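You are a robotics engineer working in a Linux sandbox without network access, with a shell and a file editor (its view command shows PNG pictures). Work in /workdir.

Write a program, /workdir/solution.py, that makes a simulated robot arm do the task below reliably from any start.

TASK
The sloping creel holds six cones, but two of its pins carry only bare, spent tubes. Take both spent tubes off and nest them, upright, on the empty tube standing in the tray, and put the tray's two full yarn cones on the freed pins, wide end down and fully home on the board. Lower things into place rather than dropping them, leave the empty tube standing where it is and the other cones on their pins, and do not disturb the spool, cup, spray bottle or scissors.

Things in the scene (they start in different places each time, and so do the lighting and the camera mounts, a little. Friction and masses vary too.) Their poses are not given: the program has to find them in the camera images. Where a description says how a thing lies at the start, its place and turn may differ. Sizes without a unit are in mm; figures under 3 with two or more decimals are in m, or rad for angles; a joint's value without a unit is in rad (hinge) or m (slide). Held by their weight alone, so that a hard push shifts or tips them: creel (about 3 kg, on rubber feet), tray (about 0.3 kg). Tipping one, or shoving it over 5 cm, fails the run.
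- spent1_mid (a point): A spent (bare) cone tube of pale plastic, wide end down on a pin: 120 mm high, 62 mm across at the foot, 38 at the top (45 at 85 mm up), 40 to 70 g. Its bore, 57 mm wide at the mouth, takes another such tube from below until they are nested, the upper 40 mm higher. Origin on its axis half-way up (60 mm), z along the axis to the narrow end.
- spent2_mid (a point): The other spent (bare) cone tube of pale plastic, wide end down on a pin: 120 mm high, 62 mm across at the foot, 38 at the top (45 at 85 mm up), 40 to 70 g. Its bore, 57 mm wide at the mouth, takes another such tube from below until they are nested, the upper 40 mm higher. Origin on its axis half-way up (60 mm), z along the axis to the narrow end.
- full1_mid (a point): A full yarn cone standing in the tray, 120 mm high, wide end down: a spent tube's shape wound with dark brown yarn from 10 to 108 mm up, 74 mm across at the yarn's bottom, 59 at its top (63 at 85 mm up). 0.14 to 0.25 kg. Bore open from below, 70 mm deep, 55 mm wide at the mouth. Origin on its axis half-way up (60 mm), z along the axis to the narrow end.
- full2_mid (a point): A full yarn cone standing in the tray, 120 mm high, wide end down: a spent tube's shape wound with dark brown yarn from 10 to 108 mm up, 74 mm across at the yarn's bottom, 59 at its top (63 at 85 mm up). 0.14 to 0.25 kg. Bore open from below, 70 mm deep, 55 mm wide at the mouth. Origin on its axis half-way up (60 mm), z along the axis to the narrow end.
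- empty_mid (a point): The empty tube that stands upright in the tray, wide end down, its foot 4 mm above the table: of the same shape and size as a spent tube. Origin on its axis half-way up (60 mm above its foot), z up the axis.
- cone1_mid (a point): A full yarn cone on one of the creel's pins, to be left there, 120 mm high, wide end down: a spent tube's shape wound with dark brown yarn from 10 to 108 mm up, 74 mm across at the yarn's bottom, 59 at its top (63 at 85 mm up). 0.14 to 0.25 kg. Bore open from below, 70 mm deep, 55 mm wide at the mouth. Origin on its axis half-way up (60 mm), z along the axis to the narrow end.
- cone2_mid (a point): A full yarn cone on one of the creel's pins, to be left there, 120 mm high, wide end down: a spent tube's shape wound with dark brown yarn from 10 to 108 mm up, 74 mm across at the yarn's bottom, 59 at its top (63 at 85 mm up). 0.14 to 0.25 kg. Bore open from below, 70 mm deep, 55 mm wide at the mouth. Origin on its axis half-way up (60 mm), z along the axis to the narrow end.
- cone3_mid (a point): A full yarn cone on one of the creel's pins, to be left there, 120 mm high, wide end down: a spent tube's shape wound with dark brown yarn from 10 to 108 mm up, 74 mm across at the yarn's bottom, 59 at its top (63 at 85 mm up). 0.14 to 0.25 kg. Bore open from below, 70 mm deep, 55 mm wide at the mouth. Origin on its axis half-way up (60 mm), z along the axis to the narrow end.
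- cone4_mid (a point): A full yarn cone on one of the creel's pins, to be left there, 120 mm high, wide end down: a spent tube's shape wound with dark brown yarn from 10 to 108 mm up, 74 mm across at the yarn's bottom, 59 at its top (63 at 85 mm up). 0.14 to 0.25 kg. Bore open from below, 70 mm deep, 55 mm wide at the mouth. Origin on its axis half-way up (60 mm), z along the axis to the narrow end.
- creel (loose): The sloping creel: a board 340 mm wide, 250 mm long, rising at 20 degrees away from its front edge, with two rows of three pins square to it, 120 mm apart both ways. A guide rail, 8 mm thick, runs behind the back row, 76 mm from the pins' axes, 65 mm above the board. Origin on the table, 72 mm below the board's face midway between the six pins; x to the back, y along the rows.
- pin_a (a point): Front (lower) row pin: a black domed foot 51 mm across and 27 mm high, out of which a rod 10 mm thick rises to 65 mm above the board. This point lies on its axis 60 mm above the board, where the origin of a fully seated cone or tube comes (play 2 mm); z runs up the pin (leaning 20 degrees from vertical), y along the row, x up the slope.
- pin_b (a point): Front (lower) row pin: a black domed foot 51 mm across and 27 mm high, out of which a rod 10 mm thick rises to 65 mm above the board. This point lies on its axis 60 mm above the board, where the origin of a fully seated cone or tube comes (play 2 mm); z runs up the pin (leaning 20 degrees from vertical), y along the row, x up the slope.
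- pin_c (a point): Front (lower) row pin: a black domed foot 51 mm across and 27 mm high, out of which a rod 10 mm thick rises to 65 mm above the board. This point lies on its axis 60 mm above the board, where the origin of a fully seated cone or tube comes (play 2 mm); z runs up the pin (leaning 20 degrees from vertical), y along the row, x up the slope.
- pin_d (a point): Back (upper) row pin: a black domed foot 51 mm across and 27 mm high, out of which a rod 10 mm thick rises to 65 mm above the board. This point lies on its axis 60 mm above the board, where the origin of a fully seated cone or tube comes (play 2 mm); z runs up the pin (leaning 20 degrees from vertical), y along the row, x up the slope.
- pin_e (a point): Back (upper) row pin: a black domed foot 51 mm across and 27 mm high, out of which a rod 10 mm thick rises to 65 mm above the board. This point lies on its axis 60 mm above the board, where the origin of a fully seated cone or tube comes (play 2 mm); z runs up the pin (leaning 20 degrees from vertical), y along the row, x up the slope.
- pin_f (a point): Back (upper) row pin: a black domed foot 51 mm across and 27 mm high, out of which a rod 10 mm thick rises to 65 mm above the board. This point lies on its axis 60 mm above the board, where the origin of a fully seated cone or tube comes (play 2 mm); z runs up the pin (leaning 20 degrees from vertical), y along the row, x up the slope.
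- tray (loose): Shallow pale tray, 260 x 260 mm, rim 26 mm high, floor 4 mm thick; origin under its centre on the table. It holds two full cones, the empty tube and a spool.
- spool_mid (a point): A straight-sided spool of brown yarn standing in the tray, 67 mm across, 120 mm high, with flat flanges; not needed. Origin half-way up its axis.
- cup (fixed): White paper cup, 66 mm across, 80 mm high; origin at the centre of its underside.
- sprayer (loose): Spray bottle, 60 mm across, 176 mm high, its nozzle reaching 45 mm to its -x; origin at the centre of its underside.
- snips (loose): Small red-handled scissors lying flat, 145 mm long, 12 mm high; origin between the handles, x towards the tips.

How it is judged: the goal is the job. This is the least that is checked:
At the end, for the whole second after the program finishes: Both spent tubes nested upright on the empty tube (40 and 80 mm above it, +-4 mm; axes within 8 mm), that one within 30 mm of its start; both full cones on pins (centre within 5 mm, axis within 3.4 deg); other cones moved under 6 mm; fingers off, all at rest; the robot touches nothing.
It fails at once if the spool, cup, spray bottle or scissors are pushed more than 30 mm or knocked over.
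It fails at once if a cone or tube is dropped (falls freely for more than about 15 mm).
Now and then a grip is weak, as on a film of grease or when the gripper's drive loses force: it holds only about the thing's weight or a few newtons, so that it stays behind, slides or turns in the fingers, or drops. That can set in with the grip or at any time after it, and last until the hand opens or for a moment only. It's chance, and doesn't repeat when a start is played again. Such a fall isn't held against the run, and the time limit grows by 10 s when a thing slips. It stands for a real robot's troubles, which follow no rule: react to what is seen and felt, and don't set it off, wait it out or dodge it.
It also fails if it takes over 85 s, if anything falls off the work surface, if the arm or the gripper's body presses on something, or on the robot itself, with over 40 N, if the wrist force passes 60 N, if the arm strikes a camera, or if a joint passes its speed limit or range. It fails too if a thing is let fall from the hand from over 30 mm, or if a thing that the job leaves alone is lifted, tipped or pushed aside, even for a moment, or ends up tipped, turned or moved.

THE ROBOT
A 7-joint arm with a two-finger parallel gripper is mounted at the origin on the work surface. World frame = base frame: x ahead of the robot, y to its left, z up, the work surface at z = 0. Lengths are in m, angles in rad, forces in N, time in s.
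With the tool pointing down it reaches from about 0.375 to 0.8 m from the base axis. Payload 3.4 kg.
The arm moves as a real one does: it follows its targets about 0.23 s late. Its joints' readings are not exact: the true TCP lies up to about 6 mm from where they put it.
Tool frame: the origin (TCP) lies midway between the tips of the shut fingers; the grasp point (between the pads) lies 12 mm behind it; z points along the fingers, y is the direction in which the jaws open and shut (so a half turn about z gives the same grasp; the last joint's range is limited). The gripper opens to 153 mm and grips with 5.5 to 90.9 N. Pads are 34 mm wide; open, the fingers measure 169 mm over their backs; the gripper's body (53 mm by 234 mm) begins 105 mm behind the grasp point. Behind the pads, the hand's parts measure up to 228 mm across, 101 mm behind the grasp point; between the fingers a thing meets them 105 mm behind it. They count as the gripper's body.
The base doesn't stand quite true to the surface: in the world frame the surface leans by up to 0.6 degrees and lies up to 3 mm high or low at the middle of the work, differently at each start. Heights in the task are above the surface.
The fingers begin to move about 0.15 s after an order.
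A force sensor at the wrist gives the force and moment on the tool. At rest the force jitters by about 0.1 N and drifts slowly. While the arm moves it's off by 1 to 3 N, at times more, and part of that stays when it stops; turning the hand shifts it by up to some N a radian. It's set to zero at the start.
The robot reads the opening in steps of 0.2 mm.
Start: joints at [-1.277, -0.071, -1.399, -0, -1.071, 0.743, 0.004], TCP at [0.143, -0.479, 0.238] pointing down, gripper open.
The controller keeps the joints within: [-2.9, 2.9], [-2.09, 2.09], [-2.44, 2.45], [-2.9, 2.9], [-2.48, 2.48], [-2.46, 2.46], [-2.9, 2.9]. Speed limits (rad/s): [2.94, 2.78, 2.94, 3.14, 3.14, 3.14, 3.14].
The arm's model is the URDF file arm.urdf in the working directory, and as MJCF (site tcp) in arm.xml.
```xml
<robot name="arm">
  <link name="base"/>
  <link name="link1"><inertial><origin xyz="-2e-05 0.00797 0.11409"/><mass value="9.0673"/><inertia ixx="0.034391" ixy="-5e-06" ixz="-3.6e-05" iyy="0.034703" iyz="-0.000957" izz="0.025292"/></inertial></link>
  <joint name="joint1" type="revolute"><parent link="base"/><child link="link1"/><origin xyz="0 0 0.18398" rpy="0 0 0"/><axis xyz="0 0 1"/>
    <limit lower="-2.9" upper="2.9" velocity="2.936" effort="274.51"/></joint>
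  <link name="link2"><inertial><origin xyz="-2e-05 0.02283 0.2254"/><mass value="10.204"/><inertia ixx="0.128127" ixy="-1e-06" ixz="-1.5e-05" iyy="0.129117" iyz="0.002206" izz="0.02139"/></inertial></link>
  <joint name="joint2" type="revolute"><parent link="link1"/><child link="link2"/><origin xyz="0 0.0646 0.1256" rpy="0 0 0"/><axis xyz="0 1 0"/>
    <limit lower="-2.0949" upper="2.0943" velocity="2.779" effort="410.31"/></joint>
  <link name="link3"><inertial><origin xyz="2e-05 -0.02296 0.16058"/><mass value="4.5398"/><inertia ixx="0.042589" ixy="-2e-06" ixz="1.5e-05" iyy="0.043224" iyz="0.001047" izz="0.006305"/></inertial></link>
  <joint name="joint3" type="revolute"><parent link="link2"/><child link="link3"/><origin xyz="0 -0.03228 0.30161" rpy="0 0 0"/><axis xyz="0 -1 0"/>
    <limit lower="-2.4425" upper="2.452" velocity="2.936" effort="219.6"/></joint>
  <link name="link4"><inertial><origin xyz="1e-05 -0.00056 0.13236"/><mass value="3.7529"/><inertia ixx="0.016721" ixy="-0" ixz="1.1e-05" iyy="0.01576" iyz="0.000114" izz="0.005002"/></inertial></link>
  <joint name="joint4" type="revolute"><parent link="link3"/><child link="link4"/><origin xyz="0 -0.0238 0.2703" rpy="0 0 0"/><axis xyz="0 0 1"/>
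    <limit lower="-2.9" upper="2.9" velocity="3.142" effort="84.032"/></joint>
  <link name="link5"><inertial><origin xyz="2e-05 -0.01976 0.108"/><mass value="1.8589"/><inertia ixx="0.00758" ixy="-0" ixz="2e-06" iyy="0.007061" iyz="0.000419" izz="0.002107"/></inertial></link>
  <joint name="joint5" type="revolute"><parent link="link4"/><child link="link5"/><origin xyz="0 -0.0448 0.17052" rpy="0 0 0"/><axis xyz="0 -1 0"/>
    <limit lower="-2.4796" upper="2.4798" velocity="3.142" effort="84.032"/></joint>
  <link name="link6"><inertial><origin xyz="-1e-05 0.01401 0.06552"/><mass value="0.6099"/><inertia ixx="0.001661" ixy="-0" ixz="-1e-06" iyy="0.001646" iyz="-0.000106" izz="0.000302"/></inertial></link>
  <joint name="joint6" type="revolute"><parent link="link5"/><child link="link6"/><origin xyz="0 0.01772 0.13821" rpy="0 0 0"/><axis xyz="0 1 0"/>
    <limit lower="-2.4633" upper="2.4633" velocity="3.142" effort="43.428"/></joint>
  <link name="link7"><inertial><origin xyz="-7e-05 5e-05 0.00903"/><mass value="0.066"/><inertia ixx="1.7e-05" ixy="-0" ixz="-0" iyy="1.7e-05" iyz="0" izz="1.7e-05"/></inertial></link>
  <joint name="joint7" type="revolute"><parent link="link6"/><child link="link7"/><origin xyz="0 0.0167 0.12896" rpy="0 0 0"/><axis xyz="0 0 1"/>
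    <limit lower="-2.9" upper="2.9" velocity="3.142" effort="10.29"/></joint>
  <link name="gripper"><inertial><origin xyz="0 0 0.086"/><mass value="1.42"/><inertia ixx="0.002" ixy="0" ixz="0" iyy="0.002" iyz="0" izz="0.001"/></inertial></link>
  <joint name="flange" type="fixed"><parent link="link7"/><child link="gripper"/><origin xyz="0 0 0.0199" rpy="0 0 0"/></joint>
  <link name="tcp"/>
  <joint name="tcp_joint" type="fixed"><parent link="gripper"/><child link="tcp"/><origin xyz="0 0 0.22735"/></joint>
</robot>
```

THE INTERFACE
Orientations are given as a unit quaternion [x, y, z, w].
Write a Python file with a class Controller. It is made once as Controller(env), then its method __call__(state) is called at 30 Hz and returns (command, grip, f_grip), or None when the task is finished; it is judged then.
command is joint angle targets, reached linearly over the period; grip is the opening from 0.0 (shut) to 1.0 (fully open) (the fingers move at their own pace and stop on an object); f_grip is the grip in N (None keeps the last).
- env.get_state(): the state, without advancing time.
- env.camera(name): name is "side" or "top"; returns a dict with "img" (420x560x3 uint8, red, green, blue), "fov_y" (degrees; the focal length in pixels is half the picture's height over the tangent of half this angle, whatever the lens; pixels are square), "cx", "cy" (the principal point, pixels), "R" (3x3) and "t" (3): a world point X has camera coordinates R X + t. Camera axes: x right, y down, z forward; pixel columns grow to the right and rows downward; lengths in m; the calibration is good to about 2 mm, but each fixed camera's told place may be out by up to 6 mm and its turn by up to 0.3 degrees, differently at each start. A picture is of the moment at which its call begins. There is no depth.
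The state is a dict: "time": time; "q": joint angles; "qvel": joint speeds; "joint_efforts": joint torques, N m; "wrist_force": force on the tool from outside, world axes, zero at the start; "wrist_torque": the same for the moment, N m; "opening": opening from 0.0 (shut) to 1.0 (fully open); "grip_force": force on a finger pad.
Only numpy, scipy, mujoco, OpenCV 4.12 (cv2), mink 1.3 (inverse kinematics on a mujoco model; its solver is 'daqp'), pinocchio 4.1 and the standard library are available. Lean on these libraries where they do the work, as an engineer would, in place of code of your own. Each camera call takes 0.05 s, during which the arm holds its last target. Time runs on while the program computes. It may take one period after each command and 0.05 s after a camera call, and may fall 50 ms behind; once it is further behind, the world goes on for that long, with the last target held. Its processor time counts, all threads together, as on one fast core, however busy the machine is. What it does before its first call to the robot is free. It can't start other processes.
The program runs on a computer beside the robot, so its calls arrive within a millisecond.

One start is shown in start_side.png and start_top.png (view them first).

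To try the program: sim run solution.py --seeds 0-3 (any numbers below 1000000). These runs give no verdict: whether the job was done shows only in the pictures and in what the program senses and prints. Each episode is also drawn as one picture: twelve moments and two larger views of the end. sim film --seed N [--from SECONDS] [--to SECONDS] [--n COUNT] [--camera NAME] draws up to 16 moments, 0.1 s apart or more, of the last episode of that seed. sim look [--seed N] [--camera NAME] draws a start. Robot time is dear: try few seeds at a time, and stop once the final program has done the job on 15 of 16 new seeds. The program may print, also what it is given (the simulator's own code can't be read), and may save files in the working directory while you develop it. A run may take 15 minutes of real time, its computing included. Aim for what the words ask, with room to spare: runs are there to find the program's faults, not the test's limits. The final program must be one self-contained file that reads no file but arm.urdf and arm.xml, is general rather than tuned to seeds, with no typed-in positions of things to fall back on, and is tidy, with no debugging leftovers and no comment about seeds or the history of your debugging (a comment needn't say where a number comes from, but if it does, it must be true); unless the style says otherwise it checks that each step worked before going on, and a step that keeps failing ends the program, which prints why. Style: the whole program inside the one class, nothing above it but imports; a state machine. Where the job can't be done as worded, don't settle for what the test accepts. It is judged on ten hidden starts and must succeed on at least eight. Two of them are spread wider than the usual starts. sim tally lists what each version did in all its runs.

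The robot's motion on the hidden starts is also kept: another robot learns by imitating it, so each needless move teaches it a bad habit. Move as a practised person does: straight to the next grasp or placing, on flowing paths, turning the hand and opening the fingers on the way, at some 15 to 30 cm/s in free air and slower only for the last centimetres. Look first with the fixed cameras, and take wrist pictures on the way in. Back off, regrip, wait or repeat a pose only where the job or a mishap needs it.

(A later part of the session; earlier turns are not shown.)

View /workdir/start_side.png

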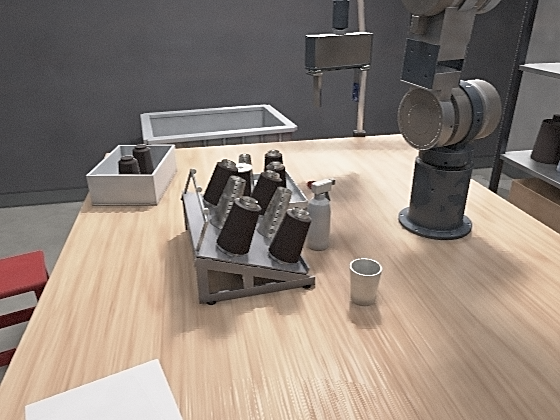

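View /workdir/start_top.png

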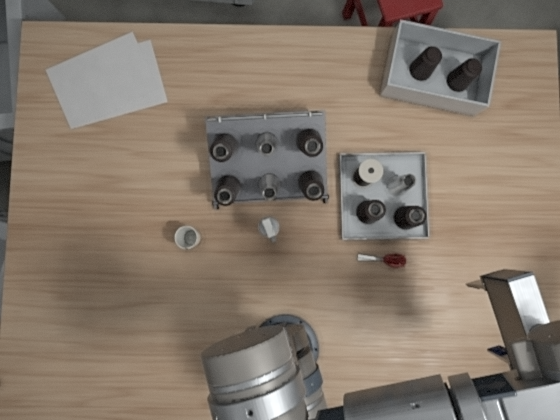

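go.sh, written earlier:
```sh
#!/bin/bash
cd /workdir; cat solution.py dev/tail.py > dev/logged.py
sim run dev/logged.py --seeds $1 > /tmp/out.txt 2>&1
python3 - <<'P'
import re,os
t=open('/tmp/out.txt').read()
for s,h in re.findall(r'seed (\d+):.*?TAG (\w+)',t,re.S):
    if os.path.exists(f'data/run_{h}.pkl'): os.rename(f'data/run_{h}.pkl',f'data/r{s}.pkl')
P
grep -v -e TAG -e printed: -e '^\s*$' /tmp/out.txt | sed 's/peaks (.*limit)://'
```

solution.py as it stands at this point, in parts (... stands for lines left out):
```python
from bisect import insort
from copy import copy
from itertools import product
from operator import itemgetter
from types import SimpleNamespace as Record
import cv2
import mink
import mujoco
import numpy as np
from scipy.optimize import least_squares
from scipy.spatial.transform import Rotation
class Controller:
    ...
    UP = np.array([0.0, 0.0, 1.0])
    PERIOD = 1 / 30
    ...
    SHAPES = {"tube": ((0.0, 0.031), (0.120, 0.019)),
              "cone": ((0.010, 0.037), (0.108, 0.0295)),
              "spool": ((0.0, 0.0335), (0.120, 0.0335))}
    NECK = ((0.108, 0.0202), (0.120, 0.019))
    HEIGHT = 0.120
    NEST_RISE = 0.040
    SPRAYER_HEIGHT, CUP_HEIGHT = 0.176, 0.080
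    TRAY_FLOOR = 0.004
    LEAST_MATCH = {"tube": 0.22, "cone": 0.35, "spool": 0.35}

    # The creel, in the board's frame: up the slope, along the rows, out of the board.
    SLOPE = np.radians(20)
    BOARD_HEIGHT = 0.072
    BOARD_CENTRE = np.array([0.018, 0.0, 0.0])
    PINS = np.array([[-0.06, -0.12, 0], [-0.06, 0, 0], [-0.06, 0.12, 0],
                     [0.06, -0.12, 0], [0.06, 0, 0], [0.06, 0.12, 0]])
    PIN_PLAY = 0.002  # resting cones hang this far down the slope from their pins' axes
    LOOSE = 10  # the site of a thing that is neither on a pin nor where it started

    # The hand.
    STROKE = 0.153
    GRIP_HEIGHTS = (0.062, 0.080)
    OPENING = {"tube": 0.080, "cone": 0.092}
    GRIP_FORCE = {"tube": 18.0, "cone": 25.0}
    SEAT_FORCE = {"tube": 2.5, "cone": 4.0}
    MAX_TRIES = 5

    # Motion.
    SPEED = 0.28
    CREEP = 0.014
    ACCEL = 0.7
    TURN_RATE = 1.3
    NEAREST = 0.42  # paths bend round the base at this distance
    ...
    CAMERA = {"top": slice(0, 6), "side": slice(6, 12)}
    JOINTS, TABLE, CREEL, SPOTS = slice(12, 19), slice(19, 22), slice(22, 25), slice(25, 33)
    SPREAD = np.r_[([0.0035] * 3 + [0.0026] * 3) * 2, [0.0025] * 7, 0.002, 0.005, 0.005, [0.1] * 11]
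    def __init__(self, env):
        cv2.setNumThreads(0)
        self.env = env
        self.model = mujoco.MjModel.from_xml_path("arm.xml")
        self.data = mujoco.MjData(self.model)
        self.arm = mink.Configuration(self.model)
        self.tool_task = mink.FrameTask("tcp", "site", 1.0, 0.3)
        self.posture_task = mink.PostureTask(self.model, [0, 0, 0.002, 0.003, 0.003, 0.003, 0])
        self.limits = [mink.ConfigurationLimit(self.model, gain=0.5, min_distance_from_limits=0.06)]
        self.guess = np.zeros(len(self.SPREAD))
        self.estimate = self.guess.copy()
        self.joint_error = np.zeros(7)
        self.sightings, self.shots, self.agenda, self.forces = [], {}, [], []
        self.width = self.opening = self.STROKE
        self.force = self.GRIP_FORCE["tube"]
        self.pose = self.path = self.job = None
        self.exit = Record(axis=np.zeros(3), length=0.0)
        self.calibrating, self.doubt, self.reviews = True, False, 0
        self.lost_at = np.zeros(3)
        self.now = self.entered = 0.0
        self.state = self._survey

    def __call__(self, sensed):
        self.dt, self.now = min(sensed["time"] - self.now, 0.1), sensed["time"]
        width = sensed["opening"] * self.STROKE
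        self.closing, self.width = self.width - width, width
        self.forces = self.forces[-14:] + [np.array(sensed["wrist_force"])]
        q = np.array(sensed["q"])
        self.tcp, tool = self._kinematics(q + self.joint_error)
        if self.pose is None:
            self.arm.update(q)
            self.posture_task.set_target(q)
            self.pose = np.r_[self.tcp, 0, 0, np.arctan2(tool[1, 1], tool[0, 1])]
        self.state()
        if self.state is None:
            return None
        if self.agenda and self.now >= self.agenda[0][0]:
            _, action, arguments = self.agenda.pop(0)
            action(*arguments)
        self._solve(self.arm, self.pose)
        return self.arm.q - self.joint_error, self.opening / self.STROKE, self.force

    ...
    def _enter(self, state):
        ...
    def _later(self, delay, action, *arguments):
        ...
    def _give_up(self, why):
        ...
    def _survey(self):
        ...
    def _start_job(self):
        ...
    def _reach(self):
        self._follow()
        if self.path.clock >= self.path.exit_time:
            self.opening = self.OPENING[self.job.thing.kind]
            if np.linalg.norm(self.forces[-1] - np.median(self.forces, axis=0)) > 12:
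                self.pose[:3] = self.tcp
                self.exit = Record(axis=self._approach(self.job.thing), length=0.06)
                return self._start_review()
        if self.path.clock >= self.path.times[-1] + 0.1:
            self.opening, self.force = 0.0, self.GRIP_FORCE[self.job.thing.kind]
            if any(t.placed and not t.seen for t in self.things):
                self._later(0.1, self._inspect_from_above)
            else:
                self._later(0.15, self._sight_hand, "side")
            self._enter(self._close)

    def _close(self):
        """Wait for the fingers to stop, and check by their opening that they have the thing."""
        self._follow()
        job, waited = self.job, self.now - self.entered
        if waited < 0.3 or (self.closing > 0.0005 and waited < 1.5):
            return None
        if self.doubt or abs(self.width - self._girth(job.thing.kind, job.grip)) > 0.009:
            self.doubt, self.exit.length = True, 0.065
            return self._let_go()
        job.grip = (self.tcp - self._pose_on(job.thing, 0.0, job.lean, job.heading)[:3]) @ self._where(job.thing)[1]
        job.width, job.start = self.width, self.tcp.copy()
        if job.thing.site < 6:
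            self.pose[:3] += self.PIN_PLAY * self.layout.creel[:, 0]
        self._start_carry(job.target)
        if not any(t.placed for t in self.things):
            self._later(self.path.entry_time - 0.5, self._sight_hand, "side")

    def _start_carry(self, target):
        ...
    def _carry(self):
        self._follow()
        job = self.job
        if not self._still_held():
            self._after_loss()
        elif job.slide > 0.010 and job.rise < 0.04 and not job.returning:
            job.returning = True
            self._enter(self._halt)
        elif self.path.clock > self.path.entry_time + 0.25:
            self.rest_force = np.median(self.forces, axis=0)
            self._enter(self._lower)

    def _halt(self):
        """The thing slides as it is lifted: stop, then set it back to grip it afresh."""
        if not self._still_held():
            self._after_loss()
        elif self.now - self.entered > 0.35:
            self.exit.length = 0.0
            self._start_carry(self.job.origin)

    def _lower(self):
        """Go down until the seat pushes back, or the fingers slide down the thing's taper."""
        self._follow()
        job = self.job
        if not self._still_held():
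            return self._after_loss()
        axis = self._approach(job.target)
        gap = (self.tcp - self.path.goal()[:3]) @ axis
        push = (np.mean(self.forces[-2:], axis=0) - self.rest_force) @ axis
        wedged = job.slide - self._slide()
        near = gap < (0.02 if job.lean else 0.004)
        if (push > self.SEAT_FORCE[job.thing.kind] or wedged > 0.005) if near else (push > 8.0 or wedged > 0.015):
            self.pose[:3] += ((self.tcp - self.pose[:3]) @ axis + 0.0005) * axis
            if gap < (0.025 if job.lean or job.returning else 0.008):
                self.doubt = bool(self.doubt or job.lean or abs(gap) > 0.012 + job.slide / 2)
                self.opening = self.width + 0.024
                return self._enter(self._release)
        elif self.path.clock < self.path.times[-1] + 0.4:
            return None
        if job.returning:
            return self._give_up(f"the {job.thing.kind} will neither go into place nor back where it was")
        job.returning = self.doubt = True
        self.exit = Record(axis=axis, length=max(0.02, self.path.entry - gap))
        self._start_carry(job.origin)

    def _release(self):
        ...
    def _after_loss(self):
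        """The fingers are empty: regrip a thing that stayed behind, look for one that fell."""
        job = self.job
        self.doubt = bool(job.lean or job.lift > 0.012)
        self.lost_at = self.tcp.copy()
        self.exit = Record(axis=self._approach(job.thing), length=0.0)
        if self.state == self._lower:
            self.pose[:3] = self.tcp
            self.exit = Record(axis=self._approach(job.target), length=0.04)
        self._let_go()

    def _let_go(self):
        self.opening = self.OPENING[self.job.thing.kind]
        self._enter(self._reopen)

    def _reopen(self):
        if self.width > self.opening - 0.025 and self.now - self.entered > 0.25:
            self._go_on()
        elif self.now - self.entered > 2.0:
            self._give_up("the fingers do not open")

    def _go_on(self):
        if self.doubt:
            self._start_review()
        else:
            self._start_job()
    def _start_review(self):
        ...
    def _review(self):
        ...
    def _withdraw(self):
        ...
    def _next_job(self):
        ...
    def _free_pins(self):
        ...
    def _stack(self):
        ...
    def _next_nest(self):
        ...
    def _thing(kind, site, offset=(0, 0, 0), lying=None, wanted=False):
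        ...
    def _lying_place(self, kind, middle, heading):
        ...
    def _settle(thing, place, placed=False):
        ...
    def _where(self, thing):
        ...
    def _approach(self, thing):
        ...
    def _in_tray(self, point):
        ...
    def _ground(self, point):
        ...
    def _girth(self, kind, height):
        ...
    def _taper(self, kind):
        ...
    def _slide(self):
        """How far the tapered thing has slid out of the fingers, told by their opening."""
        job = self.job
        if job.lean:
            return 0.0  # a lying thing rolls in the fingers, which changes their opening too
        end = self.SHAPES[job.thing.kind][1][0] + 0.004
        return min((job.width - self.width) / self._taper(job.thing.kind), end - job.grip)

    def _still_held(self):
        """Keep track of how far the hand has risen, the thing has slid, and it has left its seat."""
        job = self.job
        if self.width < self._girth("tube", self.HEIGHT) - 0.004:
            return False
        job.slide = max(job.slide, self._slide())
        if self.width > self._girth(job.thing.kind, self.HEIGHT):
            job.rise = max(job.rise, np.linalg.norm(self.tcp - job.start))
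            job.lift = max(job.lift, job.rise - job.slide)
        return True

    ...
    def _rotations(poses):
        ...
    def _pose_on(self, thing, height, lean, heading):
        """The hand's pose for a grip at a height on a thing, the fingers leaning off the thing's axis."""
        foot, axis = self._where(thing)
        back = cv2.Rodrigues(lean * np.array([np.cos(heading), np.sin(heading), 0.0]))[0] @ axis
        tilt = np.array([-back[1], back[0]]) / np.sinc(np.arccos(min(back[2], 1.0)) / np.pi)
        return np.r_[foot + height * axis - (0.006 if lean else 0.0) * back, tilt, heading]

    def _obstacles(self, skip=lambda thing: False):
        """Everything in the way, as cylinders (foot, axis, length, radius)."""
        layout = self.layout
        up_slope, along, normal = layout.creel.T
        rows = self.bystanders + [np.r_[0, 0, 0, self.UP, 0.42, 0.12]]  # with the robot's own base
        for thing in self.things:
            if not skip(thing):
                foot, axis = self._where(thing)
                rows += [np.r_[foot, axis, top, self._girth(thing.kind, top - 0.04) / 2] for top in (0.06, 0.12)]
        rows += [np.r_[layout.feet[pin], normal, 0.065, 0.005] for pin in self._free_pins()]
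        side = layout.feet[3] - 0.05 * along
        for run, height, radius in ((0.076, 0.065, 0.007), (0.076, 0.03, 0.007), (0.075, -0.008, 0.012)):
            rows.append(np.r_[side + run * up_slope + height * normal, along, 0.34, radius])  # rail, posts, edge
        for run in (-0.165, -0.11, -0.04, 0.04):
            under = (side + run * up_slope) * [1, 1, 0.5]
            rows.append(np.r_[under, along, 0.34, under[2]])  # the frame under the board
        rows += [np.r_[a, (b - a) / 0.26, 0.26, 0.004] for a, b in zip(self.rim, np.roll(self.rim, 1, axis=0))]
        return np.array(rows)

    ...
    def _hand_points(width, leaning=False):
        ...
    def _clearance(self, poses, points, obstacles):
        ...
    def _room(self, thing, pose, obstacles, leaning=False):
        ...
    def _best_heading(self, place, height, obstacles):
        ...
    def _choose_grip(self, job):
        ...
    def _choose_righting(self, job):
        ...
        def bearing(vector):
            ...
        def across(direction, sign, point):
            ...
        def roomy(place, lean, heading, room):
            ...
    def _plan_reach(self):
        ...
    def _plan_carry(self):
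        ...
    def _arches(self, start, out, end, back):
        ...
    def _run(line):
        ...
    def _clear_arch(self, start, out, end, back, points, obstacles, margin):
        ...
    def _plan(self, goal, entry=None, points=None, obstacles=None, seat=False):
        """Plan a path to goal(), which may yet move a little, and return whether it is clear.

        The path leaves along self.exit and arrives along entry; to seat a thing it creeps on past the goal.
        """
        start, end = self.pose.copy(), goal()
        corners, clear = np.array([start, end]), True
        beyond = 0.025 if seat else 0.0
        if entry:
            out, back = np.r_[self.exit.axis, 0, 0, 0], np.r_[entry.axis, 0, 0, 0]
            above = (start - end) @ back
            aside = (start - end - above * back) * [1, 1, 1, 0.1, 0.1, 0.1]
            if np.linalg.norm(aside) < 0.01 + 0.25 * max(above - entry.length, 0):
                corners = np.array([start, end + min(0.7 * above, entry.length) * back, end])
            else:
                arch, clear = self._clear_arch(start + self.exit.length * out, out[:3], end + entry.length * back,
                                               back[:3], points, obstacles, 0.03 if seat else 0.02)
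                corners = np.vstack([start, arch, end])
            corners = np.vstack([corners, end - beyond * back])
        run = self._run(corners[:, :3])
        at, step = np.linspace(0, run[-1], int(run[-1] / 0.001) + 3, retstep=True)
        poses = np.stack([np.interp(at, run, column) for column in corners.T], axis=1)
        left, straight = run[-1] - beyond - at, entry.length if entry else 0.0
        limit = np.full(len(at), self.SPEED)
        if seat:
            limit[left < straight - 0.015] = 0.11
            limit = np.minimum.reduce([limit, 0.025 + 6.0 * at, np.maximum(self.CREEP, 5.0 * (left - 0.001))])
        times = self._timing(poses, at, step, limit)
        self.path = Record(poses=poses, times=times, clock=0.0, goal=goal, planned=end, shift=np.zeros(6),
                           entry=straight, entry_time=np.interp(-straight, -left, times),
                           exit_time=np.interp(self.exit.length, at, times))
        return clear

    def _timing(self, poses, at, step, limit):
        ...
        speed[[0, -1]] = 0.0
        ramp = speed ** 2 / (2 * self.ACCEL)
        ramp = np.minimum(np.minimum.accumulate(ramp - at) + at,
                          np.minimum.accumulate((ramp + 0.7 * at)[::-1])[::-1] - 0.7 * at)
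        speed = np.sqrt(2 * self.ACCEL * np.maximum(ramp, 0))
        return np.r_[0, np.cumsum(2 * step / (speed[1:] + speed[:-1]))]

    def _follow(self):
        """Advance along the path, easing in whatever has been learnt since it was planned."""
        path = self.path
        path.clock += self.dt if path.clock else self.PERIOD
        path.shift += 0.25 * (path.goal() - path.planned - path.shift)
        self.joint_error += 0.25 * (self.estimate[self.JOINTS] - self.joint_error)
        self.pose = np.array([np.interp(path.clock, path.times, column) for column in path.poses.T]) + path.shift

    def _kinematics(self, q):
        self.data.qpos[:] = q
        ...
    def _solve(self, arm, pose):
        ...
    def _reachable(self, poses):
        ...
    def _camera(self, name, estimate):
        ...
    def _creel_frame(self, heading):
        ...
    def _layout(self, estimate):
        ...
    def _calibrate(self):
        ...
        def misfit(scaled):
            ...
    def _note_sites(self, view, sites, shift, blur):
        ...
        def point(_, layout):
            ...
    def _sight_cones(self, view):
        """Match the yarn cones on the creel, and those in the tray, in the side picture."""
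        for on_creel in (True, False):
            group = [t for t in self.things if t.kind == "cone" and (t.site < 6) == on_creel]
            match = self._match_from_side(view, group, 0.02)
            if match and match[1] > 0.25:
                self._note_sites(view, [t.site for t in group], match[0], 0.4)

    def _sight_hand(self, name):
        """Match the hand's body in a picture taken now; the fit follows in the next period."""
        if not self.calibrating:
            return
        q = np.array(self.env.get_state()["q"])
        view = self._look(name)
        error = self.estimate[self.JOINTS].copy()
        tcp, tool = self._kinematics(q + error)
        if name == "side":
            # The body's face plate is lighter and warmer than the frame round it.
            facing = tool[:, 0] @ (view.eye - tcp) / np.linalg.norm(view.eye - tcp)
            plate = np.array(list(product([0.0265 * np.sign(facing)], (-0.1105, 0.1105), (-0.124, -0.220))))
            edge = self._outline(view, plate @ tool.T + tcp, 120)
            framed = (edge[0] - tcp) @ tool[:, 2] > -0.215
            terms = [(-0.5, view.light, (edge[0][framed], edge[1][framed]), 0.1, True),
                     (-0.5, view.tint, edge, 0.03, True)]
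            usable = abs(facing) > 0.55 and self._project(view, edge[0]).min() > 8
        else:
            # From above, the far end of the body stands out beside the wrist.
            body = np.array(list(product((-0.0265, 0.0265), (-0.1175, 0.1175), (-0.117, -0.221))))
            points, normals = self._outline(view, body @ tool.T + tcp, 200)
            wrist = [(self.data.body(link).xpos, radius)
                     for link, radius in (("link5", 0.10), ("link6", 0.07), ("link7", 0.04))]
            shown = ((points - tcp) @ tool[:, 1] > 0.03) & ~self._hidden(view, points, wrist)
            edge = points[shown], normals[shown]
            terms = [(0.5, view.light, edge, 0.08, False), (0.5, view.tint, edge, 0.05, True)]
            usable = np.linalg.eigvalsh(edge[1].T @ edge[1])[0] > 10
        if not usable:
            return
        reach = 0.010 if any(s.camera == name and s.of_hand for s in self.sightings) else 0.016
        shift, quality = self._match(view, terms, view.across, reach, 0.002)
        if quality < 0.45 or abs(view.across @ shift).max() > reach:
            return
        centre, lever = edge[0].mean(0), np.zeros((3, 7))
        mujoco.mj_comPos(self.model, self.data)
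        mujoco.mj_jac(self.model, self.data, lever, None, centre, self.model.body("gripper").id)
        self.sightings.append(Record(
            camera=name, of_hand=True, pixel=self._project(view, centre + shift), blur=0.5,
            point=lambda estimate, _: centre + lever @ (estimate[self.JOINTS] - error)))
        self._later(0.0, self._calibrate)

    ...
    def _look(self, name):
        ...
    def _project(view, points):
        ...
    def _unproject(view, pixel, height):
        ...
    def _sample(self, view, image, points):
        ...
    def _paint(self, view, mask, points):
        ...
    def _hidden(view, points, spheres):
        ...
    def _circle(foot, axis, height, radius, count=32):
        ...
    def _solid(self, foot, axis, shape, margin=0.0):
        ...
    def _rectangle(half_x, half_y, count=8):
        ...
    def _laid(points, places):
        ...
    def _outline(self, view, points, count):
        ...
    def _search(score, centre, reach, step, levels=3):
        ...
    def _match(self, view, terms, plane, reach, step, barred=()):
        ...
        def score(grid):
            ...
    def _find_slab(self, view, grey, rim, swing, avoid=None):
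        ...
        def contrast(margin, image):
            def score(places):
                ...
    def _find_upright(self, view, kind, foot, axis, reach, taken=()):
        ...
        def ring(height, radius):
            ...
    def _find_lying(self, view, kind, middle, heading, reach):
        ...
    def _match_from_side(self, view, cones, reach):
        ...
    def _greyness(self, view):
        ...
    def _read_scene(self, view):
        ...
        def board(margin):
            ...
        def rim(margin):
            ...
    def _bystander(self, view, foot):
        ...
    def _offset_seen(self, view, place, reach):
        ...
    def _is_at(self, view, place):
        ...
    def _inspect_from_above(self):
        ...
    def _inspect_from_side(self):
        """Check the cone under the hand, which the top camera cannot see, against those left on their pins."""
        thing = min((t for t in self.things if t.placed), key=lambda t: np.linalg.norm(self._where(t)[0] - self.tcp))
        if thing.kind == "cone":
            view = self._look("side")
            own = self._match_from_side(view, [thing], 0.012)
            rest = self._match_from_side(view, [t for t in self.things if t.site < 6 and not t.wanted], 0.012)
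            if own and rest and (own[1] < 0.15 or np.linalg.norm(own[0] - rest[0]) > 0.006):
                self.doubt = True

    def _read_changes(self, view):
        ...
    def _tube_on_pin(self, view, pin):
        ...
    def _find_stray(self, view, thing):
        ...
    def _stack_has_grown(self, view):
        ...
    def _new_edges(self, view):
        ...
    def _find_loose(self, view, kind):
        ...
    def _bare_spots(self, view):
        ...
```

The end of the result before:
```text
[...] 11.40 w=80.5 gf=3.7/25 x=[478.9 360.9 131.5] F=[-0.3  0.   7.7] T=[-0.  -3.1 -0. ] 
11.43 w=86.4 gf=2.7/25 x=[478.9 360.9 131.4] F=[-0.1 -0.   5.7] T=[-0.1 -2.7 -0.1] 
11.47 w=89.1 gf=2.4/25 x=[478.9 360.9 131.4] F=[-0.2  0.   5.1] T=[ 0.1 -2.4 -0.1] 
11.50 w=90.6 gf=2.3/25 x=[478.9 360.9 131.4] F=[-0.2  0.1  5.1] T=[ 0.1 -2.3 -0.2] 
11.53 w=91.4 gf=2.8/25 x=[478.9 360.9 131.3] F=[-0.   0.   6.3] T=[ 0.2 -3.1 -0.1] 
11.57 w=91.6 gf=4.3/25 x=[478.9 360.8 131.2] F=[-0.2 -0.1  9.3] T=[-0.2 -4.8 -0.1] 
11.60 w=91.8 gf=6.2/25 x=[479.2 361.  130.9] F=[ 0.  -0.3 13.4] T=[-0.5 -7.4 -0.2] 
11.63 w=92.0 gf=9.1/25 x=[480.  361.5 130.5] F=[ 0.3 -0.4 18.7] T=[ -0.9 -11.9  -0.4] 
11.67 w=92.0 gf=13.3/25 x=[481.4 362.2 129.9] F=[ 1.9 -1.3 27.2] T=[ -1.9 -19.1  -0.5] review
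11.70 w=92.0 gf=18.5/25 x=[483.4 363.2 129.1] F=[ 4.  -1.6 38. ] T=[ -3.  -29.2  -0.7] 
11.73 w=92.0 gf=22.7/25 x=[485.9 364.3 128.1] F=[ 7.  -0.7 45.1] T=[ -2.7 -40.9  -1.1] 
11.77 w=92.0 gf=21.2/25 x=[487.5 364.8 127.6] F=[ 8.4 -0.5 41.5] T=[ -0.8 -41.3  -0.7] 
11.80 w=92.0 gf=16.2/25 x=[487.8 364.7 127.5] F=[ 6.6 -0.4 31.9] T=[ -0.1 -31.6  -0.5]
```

```bash
cd /workdir && cp solution.py dev/v10.py && python3 - <<'P'
s=open('solution.py').read()
def R(a,b):
    global s
    assert s.count(a)==1,(s.count(a),a); s=s.replace(a,b)
R('''    PIN_PLAY = 0.002  # resting cones hang this far down the slope from their pins' axes
''','''    PIN_PLAY = 0.002  # resting cones hang this far down the slope from their pins' axes
    UPHILL = 0.002  # on the creel the hand aims this far up the slope from where the cameras say
''')
R('''    MAX_TRIES = 5
''','''    LEVER = 0.29  # from the wrist sensor to the foot of a held thing
    MAX_TRIES = 5
''')
R('''self.sightings, self.shots, self.agenda, self.forces = [], {}, [], []''',
  '''self.sightings, self.shots, self.agenda, self.forces, self.moments = [], {}, [], [], []''')
R('''        q = np.array(sensed["q"])
''','''        self.moments = self.moments[-6:] + [np.array(sensed["wrist_torque"])]
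        self.squeeze = sensed["grip_force"]
        q = np.array(sensed["q"])
''')
R('''            if np.linalg.norm(self.forces[-1] - np.median(self.forces, axis=0)) > 12:
''','''            if np.linalg.norm(self.forces[-1]) > 15:
''')
R('''        elif job.slide > 0.010 and job.rise < 0.04 and not job.returning:
''','''        elif (job.slide > 0.005 or self.squeeze < self.force / 2) and job.rise < 0.04 and not job.returning:
''')
R('''            self.rest_force = np.median(self.forces, axis=0)
''','''            self.rest_force, self.rest_moment = np.median(self.forces, axis=0), self.moments[-1]
            job.bound = 0.0
''')
R('''        """The thing slides as it is lifted: stop, then set it back to grip it afresh."""
        if not self._still_held():
            self._after_loss()
        elif self.now - self.entered > 0.35:
            self.exit.length = 0.0
            self._start_carry(self.job.origin)
''','''        """The grip gives way as the thing is lifted: stop, then set it back to grip it afresh."""
        job = self.job
        if not self._still_held():
            self._after_loss()
        elif self.now - self.entered > 0.35:
            self.exit.length = 0.0
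            if job.rise < 0.007:
                self._let_go()
            else:
                self._start_carry(job.origin)
''')
a=s.index('        self._follow()\n        job = self.job\n        if not self._still_held():\n            return self._after_loss()')
b=s.index('        elif self.path.clock < self.path.times[-1] + 0.4:')
s=s[:a]+'''        job = self.job
        if not self._still_held():
            return self._after_loss()
        axis = self._approach(job.target)
        gap = (self.tcp - self.path.goal()[:3]) @ axis
        push = (np.mean(self.forces[-2:], axis=0) - self.rest_force) @ axis
        wedged = job.slide - self._slide()
        near = gap < (0.02 if job.lean else 0.006)
        stopped = (push > self.SEAT_FORCE[job.thing.kind] or wedged > 0.005) if near else (push > 8 or wedged > 0.015)
        sideways = self._yield_to_pin(axis, gap)
        binding = stopped and sideways > (push / 2 if near else 1.0) and job.bound < 1.0
        self._follow(pause=binding)
        if binding:
            job.bound += self.dt
            return None
        if stopped:
            self.pose[:3] += ((self.tcp - self.pose[:3]) @ axis + 0.0005) * axis
            if gap < (0.025 if job.lean or job.returning else 0.011):
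                self.doubt = bool(self.doubt or job.lean or abs(gap) > 0.012 + job.slide / 2)
                self.opening = self.width + 0.024
                return self._enter(self._release)
'''+s[b:]
R('''            self.exit = Record(axis=self._approach(job.target), length=0.04)
        self._let_go()

    def _let_go(self):
        self.opening = self.OPENING[self.job.thing.kind]
        self._enter(self._reopen)

    def _reopen(self):
        if self.width > self.opening - 0.025 and self.now - self.entered > 0.25:
            self._go_on()
        elif self.now - self.entered > 2.0:
''','''            self.exit = Record(axis=self._approach(job.target), length=0.04)
        self._let_go(lift=0.02)

    def _let_go(self, lift=0.0):
        """Open the fingers; if they may have shut on top of a thing, lift them off it first."""
        end = self.pose + np.r_[lift * self.exit.axis, 0, 0, 0]
        self._plan(lambda: end)
        self._enter(self._reopen)

    def _reopen(self):
        self._follow()
        late = self.path.clock - 0.7 * self.path.times[-1]
        if late > 0:
            self.opening = self.OPENING[self.job.thing.kind]
        if late > 0.25 and self.width > self.opening - 0.025:
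            self._go_on()
        elif late > 2.0:
''')
R('''        return min((job.width - self.width) / self._taper(job.thing.kind), end - job.grip)
''','''        return min((job.width - self.width) / self._taper(job.thing.kind), end - job.grip, job.rise)
''')
R('''        job.slide = max(job.slide, self._slide())
        if self.width > self._girth(job.thing.kind, self.HEIGHT):
            job.rise = max(job.rise, np.linalg.norm(self.tcp - job.start))
            job.lift = max(job.lift, job.rise - job.slide)
        return True
''','''        job.rise = max(job.rise, (self.tcp - job.start) @ self._approach(job.origin),
                       np.linalg.norm(self.tcp - job.start) - 0.005)
        if job.rise < 0.002:
            job.width = self.width  # the thing is still bedding in between the pads
        job.slide = max(job.slide, self._slide())
        if self.width > self._girth(job.thing.kind, self.HEIGHT):
            job.lift = max(job.lift, job.rise - job.slide)
        return True

    def _yield_to_pin(self, axis, gap):
        """Let the pin's domed foot steer the held thing; return the sideways force, told by the wrist moment."""
        target = self.job.target
        if gap > 0.03:
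            self.rest_moment = np.median(self.moments, axis=0)
        force = np.cross(axis, self.moments[-1] - self.rest_moment) / self.LEVER
        size = np.linalg.norm(force)
        if target.site >= 6 or size < 0.6:
            return 0.0
        offset = target.offset + force / size * min(0.008, 0.004 * size) * self.dt
        target.offset = offset * min(1.0, 0.009 / np.linalg.norm(offset))
        return size
''')
R('''        foot, axis = self._where(thing)
        back = cv2''','''        foot, axis = self._where(thing)
        if thing.site < 6:
            foot = foot + self.UPHILL * self.layout.creel[:, 0]
        back = cv2''')
R('0.025 + 6.0 * at','0.025 + 4.0 * at')
R('''    def _follow(self):
        """Advance along the path, easing in whatever has been learnt since it was planned."""
        path = self.path
        path.clock += self.dt if path.clock else self.PERIOD
''','''    def _follow(self, pause=False):
        """Advance along the path, easing in whatever has been learnt since it was planned."""
        path = self.path
        if not pause:
            path.clock += self.dt if path.clock else self.PERIOD
''')
R('self._note_sites(view, [t.site for t in group], match[0], 0.4)','self._note_sites(view, [t.site for t in group], match[0], 0.25)')
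R('''pixel=self._project(view, centre + shift), blur=0.5,
''','''pixel=self._project(view, centre + shift), blur=0.25 if name == "side" else 0.8,
''')
R('''        """Check the cone under the hand, which the top camera cannot see, against those left on their pins."""
''','''        """Check the cone under the hand, which the top camera cannot see."""
''')
R('''            view = self._look("side")
            own = self._match_from_side(view, [thing], 0.012)
            rest = self._match_from_side(view, [t for t in self.things if t.site < 6 and not t.wanted], 0.012)
            if own and rest and (own[1] < 0.15 or np.linalg.norm(own[0] - rest[0]) > 0.006):
                self.doubt = True
''','''            match = self._match_from_side(self._look("side"), [thing], 0.004)
            if match and match[1] < 0.2:
                self.doubt = True
''')
open('solution.py','w').write(s)
P
sed -n '/def _plan(/,/return clear/p' solution.py | head -5; cat dev/fake.py; cat dev/sc.py
```

```text
    def _plan(self, goal, entry=None, points=None, obstacles=None, seat=False):
        """Plan a path to goal(), which may yet move a little, and return whether it is clear.

        The path leaves along self.exit and arrives along entry; to seat a thing it creeps on past the goal.
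        """
# kinematic stand-in for the arm on saved first pictures: checks planning, IK and clearances without robot time
import sys,os,time; sys.path.insert(0,'/workdir'); os.chdir('/workdir')
from common import *; from solution import Controller
np.set_printoptions(precision=2,suppress=True,linewidth=220)
class Env:
    def camera(s,n): return s.c[n]
    def get_state(s): return s.s
class C(Controller):
    move=None
    def _sight_hand(s,n): pass
    def _inspect_from_above(s): pass
    def _inspect_from_side(s): pass
    def _calibrate(s):
        super()._calibrate()
        if s.move: s.move(s)
    def _enter(s,st):
        if st==s._carry: s.info.append(f'{s.job.thing.site}:{s.job.grip*1e3:.0f}/{np.degrees(s.pose[5]):.0f}')
        if st==s._release: s.info.append(f'>{np.degrees(s.pose[5]):.0f}')
        super()._enter(st)
def run(i,move=None):
    d=load(i); e=Env(); e.c={n:d[n][0] for n in('top','side')}; e.s=dict(d['state']); c=C(e); c.info=[]; c.move=move
    Q=[e.s['q']]*7; t=0; worst=[]; cl=[]; err=0; X=[]; w=.153
    while t<85:
        t0=time.process_time(); r=c(e.s); worst.append(time.process_time()-t0)
        if r is None: break
        t+=1/30; Q.append(r[0]); err=max(err,np.linalg.norm(c._kinematics(r[0]+c.joint_error)[0]-c.pose[:3])); X.append(c.pose.copy())
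        goal=r[1]*.153
        if goal==0: goal=c._girth(c.job.thing.kind,c.job.grip)
        w+=np.clip(goal-w,-.007,.007); F=np.zeros(3)
        if c.state==c._lower:
            ax=c._where(c.job.target)[1]; F=ax*max(0,-(c.tcp-c.path.goal()[:3])@ax)*6000
        e.s.update(time=t,q=Q[-7],opening=w/.153,wrist_force=F)
    Q=np.array(Q); X=np.array(X)
    print(i,f'T={t:.1f} len={np.linalg.norm(np.diff(X[:,:3],axis=0),axis=1).sum():.2f} zmax={X[:,2].max():.2f} cpu',np.sort(worst)[-3:],f'ik={err*1e3:.1f} q3={Q[:,2].min():.2f} q7={Q[:,6].max():.2f} v={abs(np.diff(Q,axis=0)).max()*30:.1f}',' '.join(c.info))
    return X
if __name__=='__main__':
    im=np.full((1200,1600,3),255,np.uint8)
    for i in range(16):
        X=run(i); cv2.polylines(im,[np.c_[(i%4)*400+200-X[:,1]*400,(i//4)*300+280-X[:,2]*400].astype(np.int32)],False,(0,0,0),1,cv2.LINE_AA)
    cv2.imwrite('pics/pl.png',im)
from tb import *
T=[]
for sd in range(20,28):
    D=pickle.load(open(f'data/r{sd}.pkl','rb')); P=D['pics']; e=Env(); e.c={'top':P[0][2],'side':P[1][2]}; c=Controller(e); c._read_scene(c._look('top'))
    c.estimate=D['est']; c.layout=c._layout(c.estimate); c.things=D['things']
    tw=[t for t,n in D['marks'] if n=='withdraw'][-1]; n,st,sh=[p for p in P if p[0]=='side' and p[1]['time']>tw][0]; e.c['side']=sh; v=c._look('side'); x=c._kinematics(st['q'])[0]
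    th=min((t for t in c.things if t.placed),key=lambda t:np.linalg.norm(c._where(t)[0]-x)); f,a=c._where(th)
    print(sd,[(t.site,np.round(m[0]@v.across.T*1e3,1).tolist(),round(float(m[1]),2)) for t in c.things if t.kind=='cone' for m in [c._match_from_side(v,[t],.012)] if m])
    N=100;Z=4;o=np.rint(c._project(v,f+.08*a)).astype(int)-N//2; t=cv2.resize(sh['img'][o[1]:o[1]+N,o[0]:o[0]+N,::-1],None,fx=Z,fy=Z,interpolation=cv2.INTER_CUBIC).copy()
    for shp in(c.SHAPES['cone'],c.NECK):
        for u in c._project(v,c._outline(v,c._solid(f,a,shp),40)[0]): cv2.circle(t,tuple(np.rint((u-o+.5)*Z-.5).astype(int)),1,(0,255,0),-1)
    T.append(t)
cv2.imwrite('pics/by.png',np.vstack([np.hstack(T[:4]),np.hstack(T[4:])]))
```

```bash
cd /workdir && python3 - <<'P'
s=open('solution.py').read()
a='''(self.tcp - job.start) @ self._approach(job.origin),
                       np.linalg.norm(self.tcp - job.start) - 0.005)'''
assert a in s
s=s.replace(a,'(self.tcp - job.start) @ self._approach(job.origin))')
open('solution.py','w').write(s)
P
cd dev; sed -i 's/wrist_force=F)/wrist_force=F,grip_force=r[2])/' fake.py; python3 fake.py 2>&1 | tail -18; cd ..; dev/go.sh 21-24
```

```text
0 T=27.2 len=4.25 zmax=0.32 cpu [0.06 0.06 1.13] ik=0.0 q3=-2.21 q7=2.12 v=1.2 0:62/-7 >-7 8:62/-7 >-7 4:62/-7 >-7 7:62/-7 >-7
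1 T=29.8 len=5.03 zmax=0.34 cpu [0.09 0.12 0.92] ik=0.0 q3=-1.86 q7=2.00 v=0.9 0:80/6 >6 8:80/6 >6 3:62/6 >6 7:62/6 >6
2 T=29.4 len=4.88 zmax=0.31 cpu [0.04 0.06 1.13] ik=0.0 q3=-2.14 q7=2.18 v=1.1 0:62/-5 >-5 7:62/-5 >-5 4:62/-5 >-5 8:62/-5 >-5
3 T=26.2 len=3.99 zmax=0.30 cpu [0.03 0.05 1.15] ik=0.0 q3=-2.25 q7=2.17 v=1.4 4:62/1 >1 7:62/1 >1 2:62/1 >1 8:62/1 >1
4 T=29.5 len=4.94 zmax=0.33 cpu [0.09 0.15 1.15] ik=0.0 q3=-1.80 q7=2.39 v=0.9 4:62/-6 >-6 8:62/-6 >-6 2:62/-6 >-6 7:62/-6 >-6
5 T=29.1 len=4.83 zmax=0.34 cpu [0.09 0.12 1.17] ik=0.0 q3=-1.84 q7=2.17 v=0.9 0:62/-3 >-3 8:62/-3 >-3 3:62/-3 >-3 7:62/-3 >-3
6 T=27.5 len=4.34 zmax=0.33 cpu [0.06 0.11 0.96] ik=0.0 q3=-2.12 q7=2.12 v=1.2 0:62/-22 >-2 8:62/-2 >-22 3:62/-2 >-2 7:62/-2 >-2
7 T=29.4 len=4.86 zmax=0.40 cpu [0.07 0.2  0.99] ik=0.0 q3=-1.90 q7=2.52 v=0.9 0:62/-4 >-4 8:62/-4 >-4 3:62/-4 >-4 7:62/-14 >-4
8 T=25.5 len=3.76 zmax=0.33 cpu [0.02 0.03 1.18] ik=0.0 q3=-2.30 q7=1.98 v=1.5 0:62/-26 >4 7:62/4 >-26 3:62/4 >4 8:62/4 >4
9 T=27.8 len=4.46 zmax=0.34 cpu [0.1  0.12 1.08] ik=0.0 q3=-2.03 q7=2.02 v=1.0 1:62/4 >4 7:62/4 >4 4:62/4 >4 8:62/4 >4
10 T=30.8 len=5.26 zmax=0.33 cpu [0.13 0.17 0.98] ik=0.0 q3=-1.94 q7=2.56 v=1.1 2:80/-5 >-5 8:80/-5 >-5 5:62/-5 >-5 7:62/-5 >-5
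11 T=31.1 len=5.35 zmax=0.30 cpu [0.07 0.11 1.  ] ik=0.0 q3=-1.81 q7=2.68 v=1.0 3:62/-6 >-6 7:62/-6 >-6 2:62/-6 >-6 8:62/-6 >-6
12 T=27.3 len=4.32 zmax=0.33 cpu [0.06 0.08 0.98] ik=0.0 q3=-2.04 q7=2.28 v=0.9 1:62/-4 >-4 8:62/-4 >-4 5:62/-4 >-4 7:62/-14 >-4
13 T=29.2 len=4.88 zmax=0.33 cpu [0.09 0.1  1.13] ik=0.0 q3=-2.04 q7=1.95 v=1.1 1:62/-3 >-3 8:62/-3 >-3 3:62/-3 >-3 7:62/-3 >-3
14 T=26.1 len=3.91 zmax=0.30 cpu [0.05 0.1  0.95] ik=0.0 q3=-2.24 q7=2.07 v=1.2 2:62/5 >5 8:80/5 >5 5:62/5 >5 7:62/5 >5
15 T=29.5 len=4.96 zmax=0.33 cpu [0.09 0.14 0.97] ik=0.0 q3=-2.11 q7=2.31 v=1.2 1:62/-6 >-6 7:62/-6 >-6 5:62/-6 >-6 8:62/-6 >-6
seed 21: ran (35.53 s, 0.27 s of it while the program computed)
   {'wrist_N': 17.96, 'joint_speed': 0.32}
    m(8,0.70) m(3,0.32) m(0,0.75) m(2,0.67) 4.7 tube@4 w=48.1 grip=64.2 hd=-6 m(2,0.71) gap=1.7 slide=0.0 hd=-6
     11.9 cone@7 w=63.6 grip=63.5 hd=-6 gap=-1.1 slide=0.0 hd=-6
     see(cone@4,1.9,0.62) see(tube@9,0.4,0.66) 20.2 tube@2 w=48.5 grip=63.3 hd=-6 gap=0.7 slide=0.0 hd=-6
     see(cone@4,1.9,0.64) 28.0 cone@8 w=63.8 grip=63.4 hd=-6 gap=-0.6 slide=0.0 hd=-6
     see(cone@4,1.6,0.63) see(tube@9,1.0,0.62) side([ 1.6 -0.9  1.2],0.70) [done 34.0]
seed 22: ran (31.87 s, 0.29 s of it while the program computed)
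   {'wrist_N': 20.47, 'joint_speed': 0.35}
    m(7,0.63) m(2,0.64) m(5,0.62) m(3,0.56) 3.2 tube@1 w=48.7 grip=64.5 hd=2 m(1,0.65) gap=-0.9 slide=0.0 hd=2
     9.5 cone@7 w=65.0 grip=63.9 hd=2 gap=0.3 slide=0.0 hd=2
     see(tube@9,2.8,0.73) 16.1 tube@5 w=48.5 grip=63.5 hd=2 gap=-0.0 slide=0.0 hd=2
     see(cone@1,1.0,0.67) 21.9 cone@8 w=65.5 grip=63.8 hd=2 [halt 22.4] 22.8 cone@8 w=64.8 grip=63.8 hd=2 gap=-11.4 slide=28.6 hd=2
     see(cone@1,0.6,0.66) 25.1 cone@8 w=63.6 grip=62.4 hd=2 gap=-0.4 slide=0.0 hd=2
     see(tube@9,1.6,0.78) side([-0.5  0.8 -1.4],0.53) [done 30.4]
seed 23: ran (34.68 s, 0.17 s of it while the program computed)
   {'wrist_N': 21.4, 'joint_speed': 0.32}
    m(4,0.59) m(1,0.36) m(3,0.83) m(3,0.70) 4.3 tube@1 w=49.1 grip=64.8 hd=-5 m(3,0.79) gap=2.2 slide=0.0 hd=-5
     11.1 cone@8 w=65.3 grip=63.8 hd=-25 gap=-3.6 slide=0.0 hd=-5
     see(tube@9,0.9,0.54) 18.4 tube@5 w=49.4 grip=63.8 hd=-5 gap=2.2 slide=0.0 hd=-5
     see(cone@1,0.6,0.55) 25.7 cone@7 w=64.2 grip=63.5 hd=-5 [halt 25.9] [reopen 26.3] see(cone@1,0.6,0.55) 27.2 cone@7 w=64.2 grip=62.2 hd=-5 gap=-2.1 slide=0.0 hd=-5
     see(cone@1,0.4,0.55) see(tube@9,2.3,0.50) side([-0.  -1.1  2.2],0.72) [done 33.2]
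seed 24: ran (31.52 s, 0.23 s of it while the program computed)
   {'wrist_N': 17.8, 'joint_speed': 0.3}
    m(3,0.71) m(1,0.73) m(2,0.71) m(2,0.73) 3.0 tube@0 w=48.5 grip=63.4 hd=-0 m(1,0.70) gap=1.9 slide=0.0 hd=-0
     10.1 cone@8 w=65.5 grip=63.8 hd=-0 gap=-3.5 slide=0.0 hd=-0
     see(tube@9,1.9,0.63) 18.0 tube@4 w=48.7 grip=63.4 hd=-0 gap=0.5 slide=0.0 hd=-0
     see(cone@0,2.0,0.59) 24.9 cone@7 w=64.0 grip=63.3 hd=-0 gap=-0.2 slide=0.0 hd=-0
     see(tube@9,2.3,0.65) side([-0.   0.9 -1.8],0.50) [done 30.0]
seed 21 drawn, picture: /workdir/pics/film_52_21.png
seed 22 drawn, picture: /workdir/pics/film_52_22.png
seed 23 drawn, picture: /workdir/pics/film_52_23.png
seed 24 drawn, picture: /workdir/pics/film_52_24.png
4 run
```

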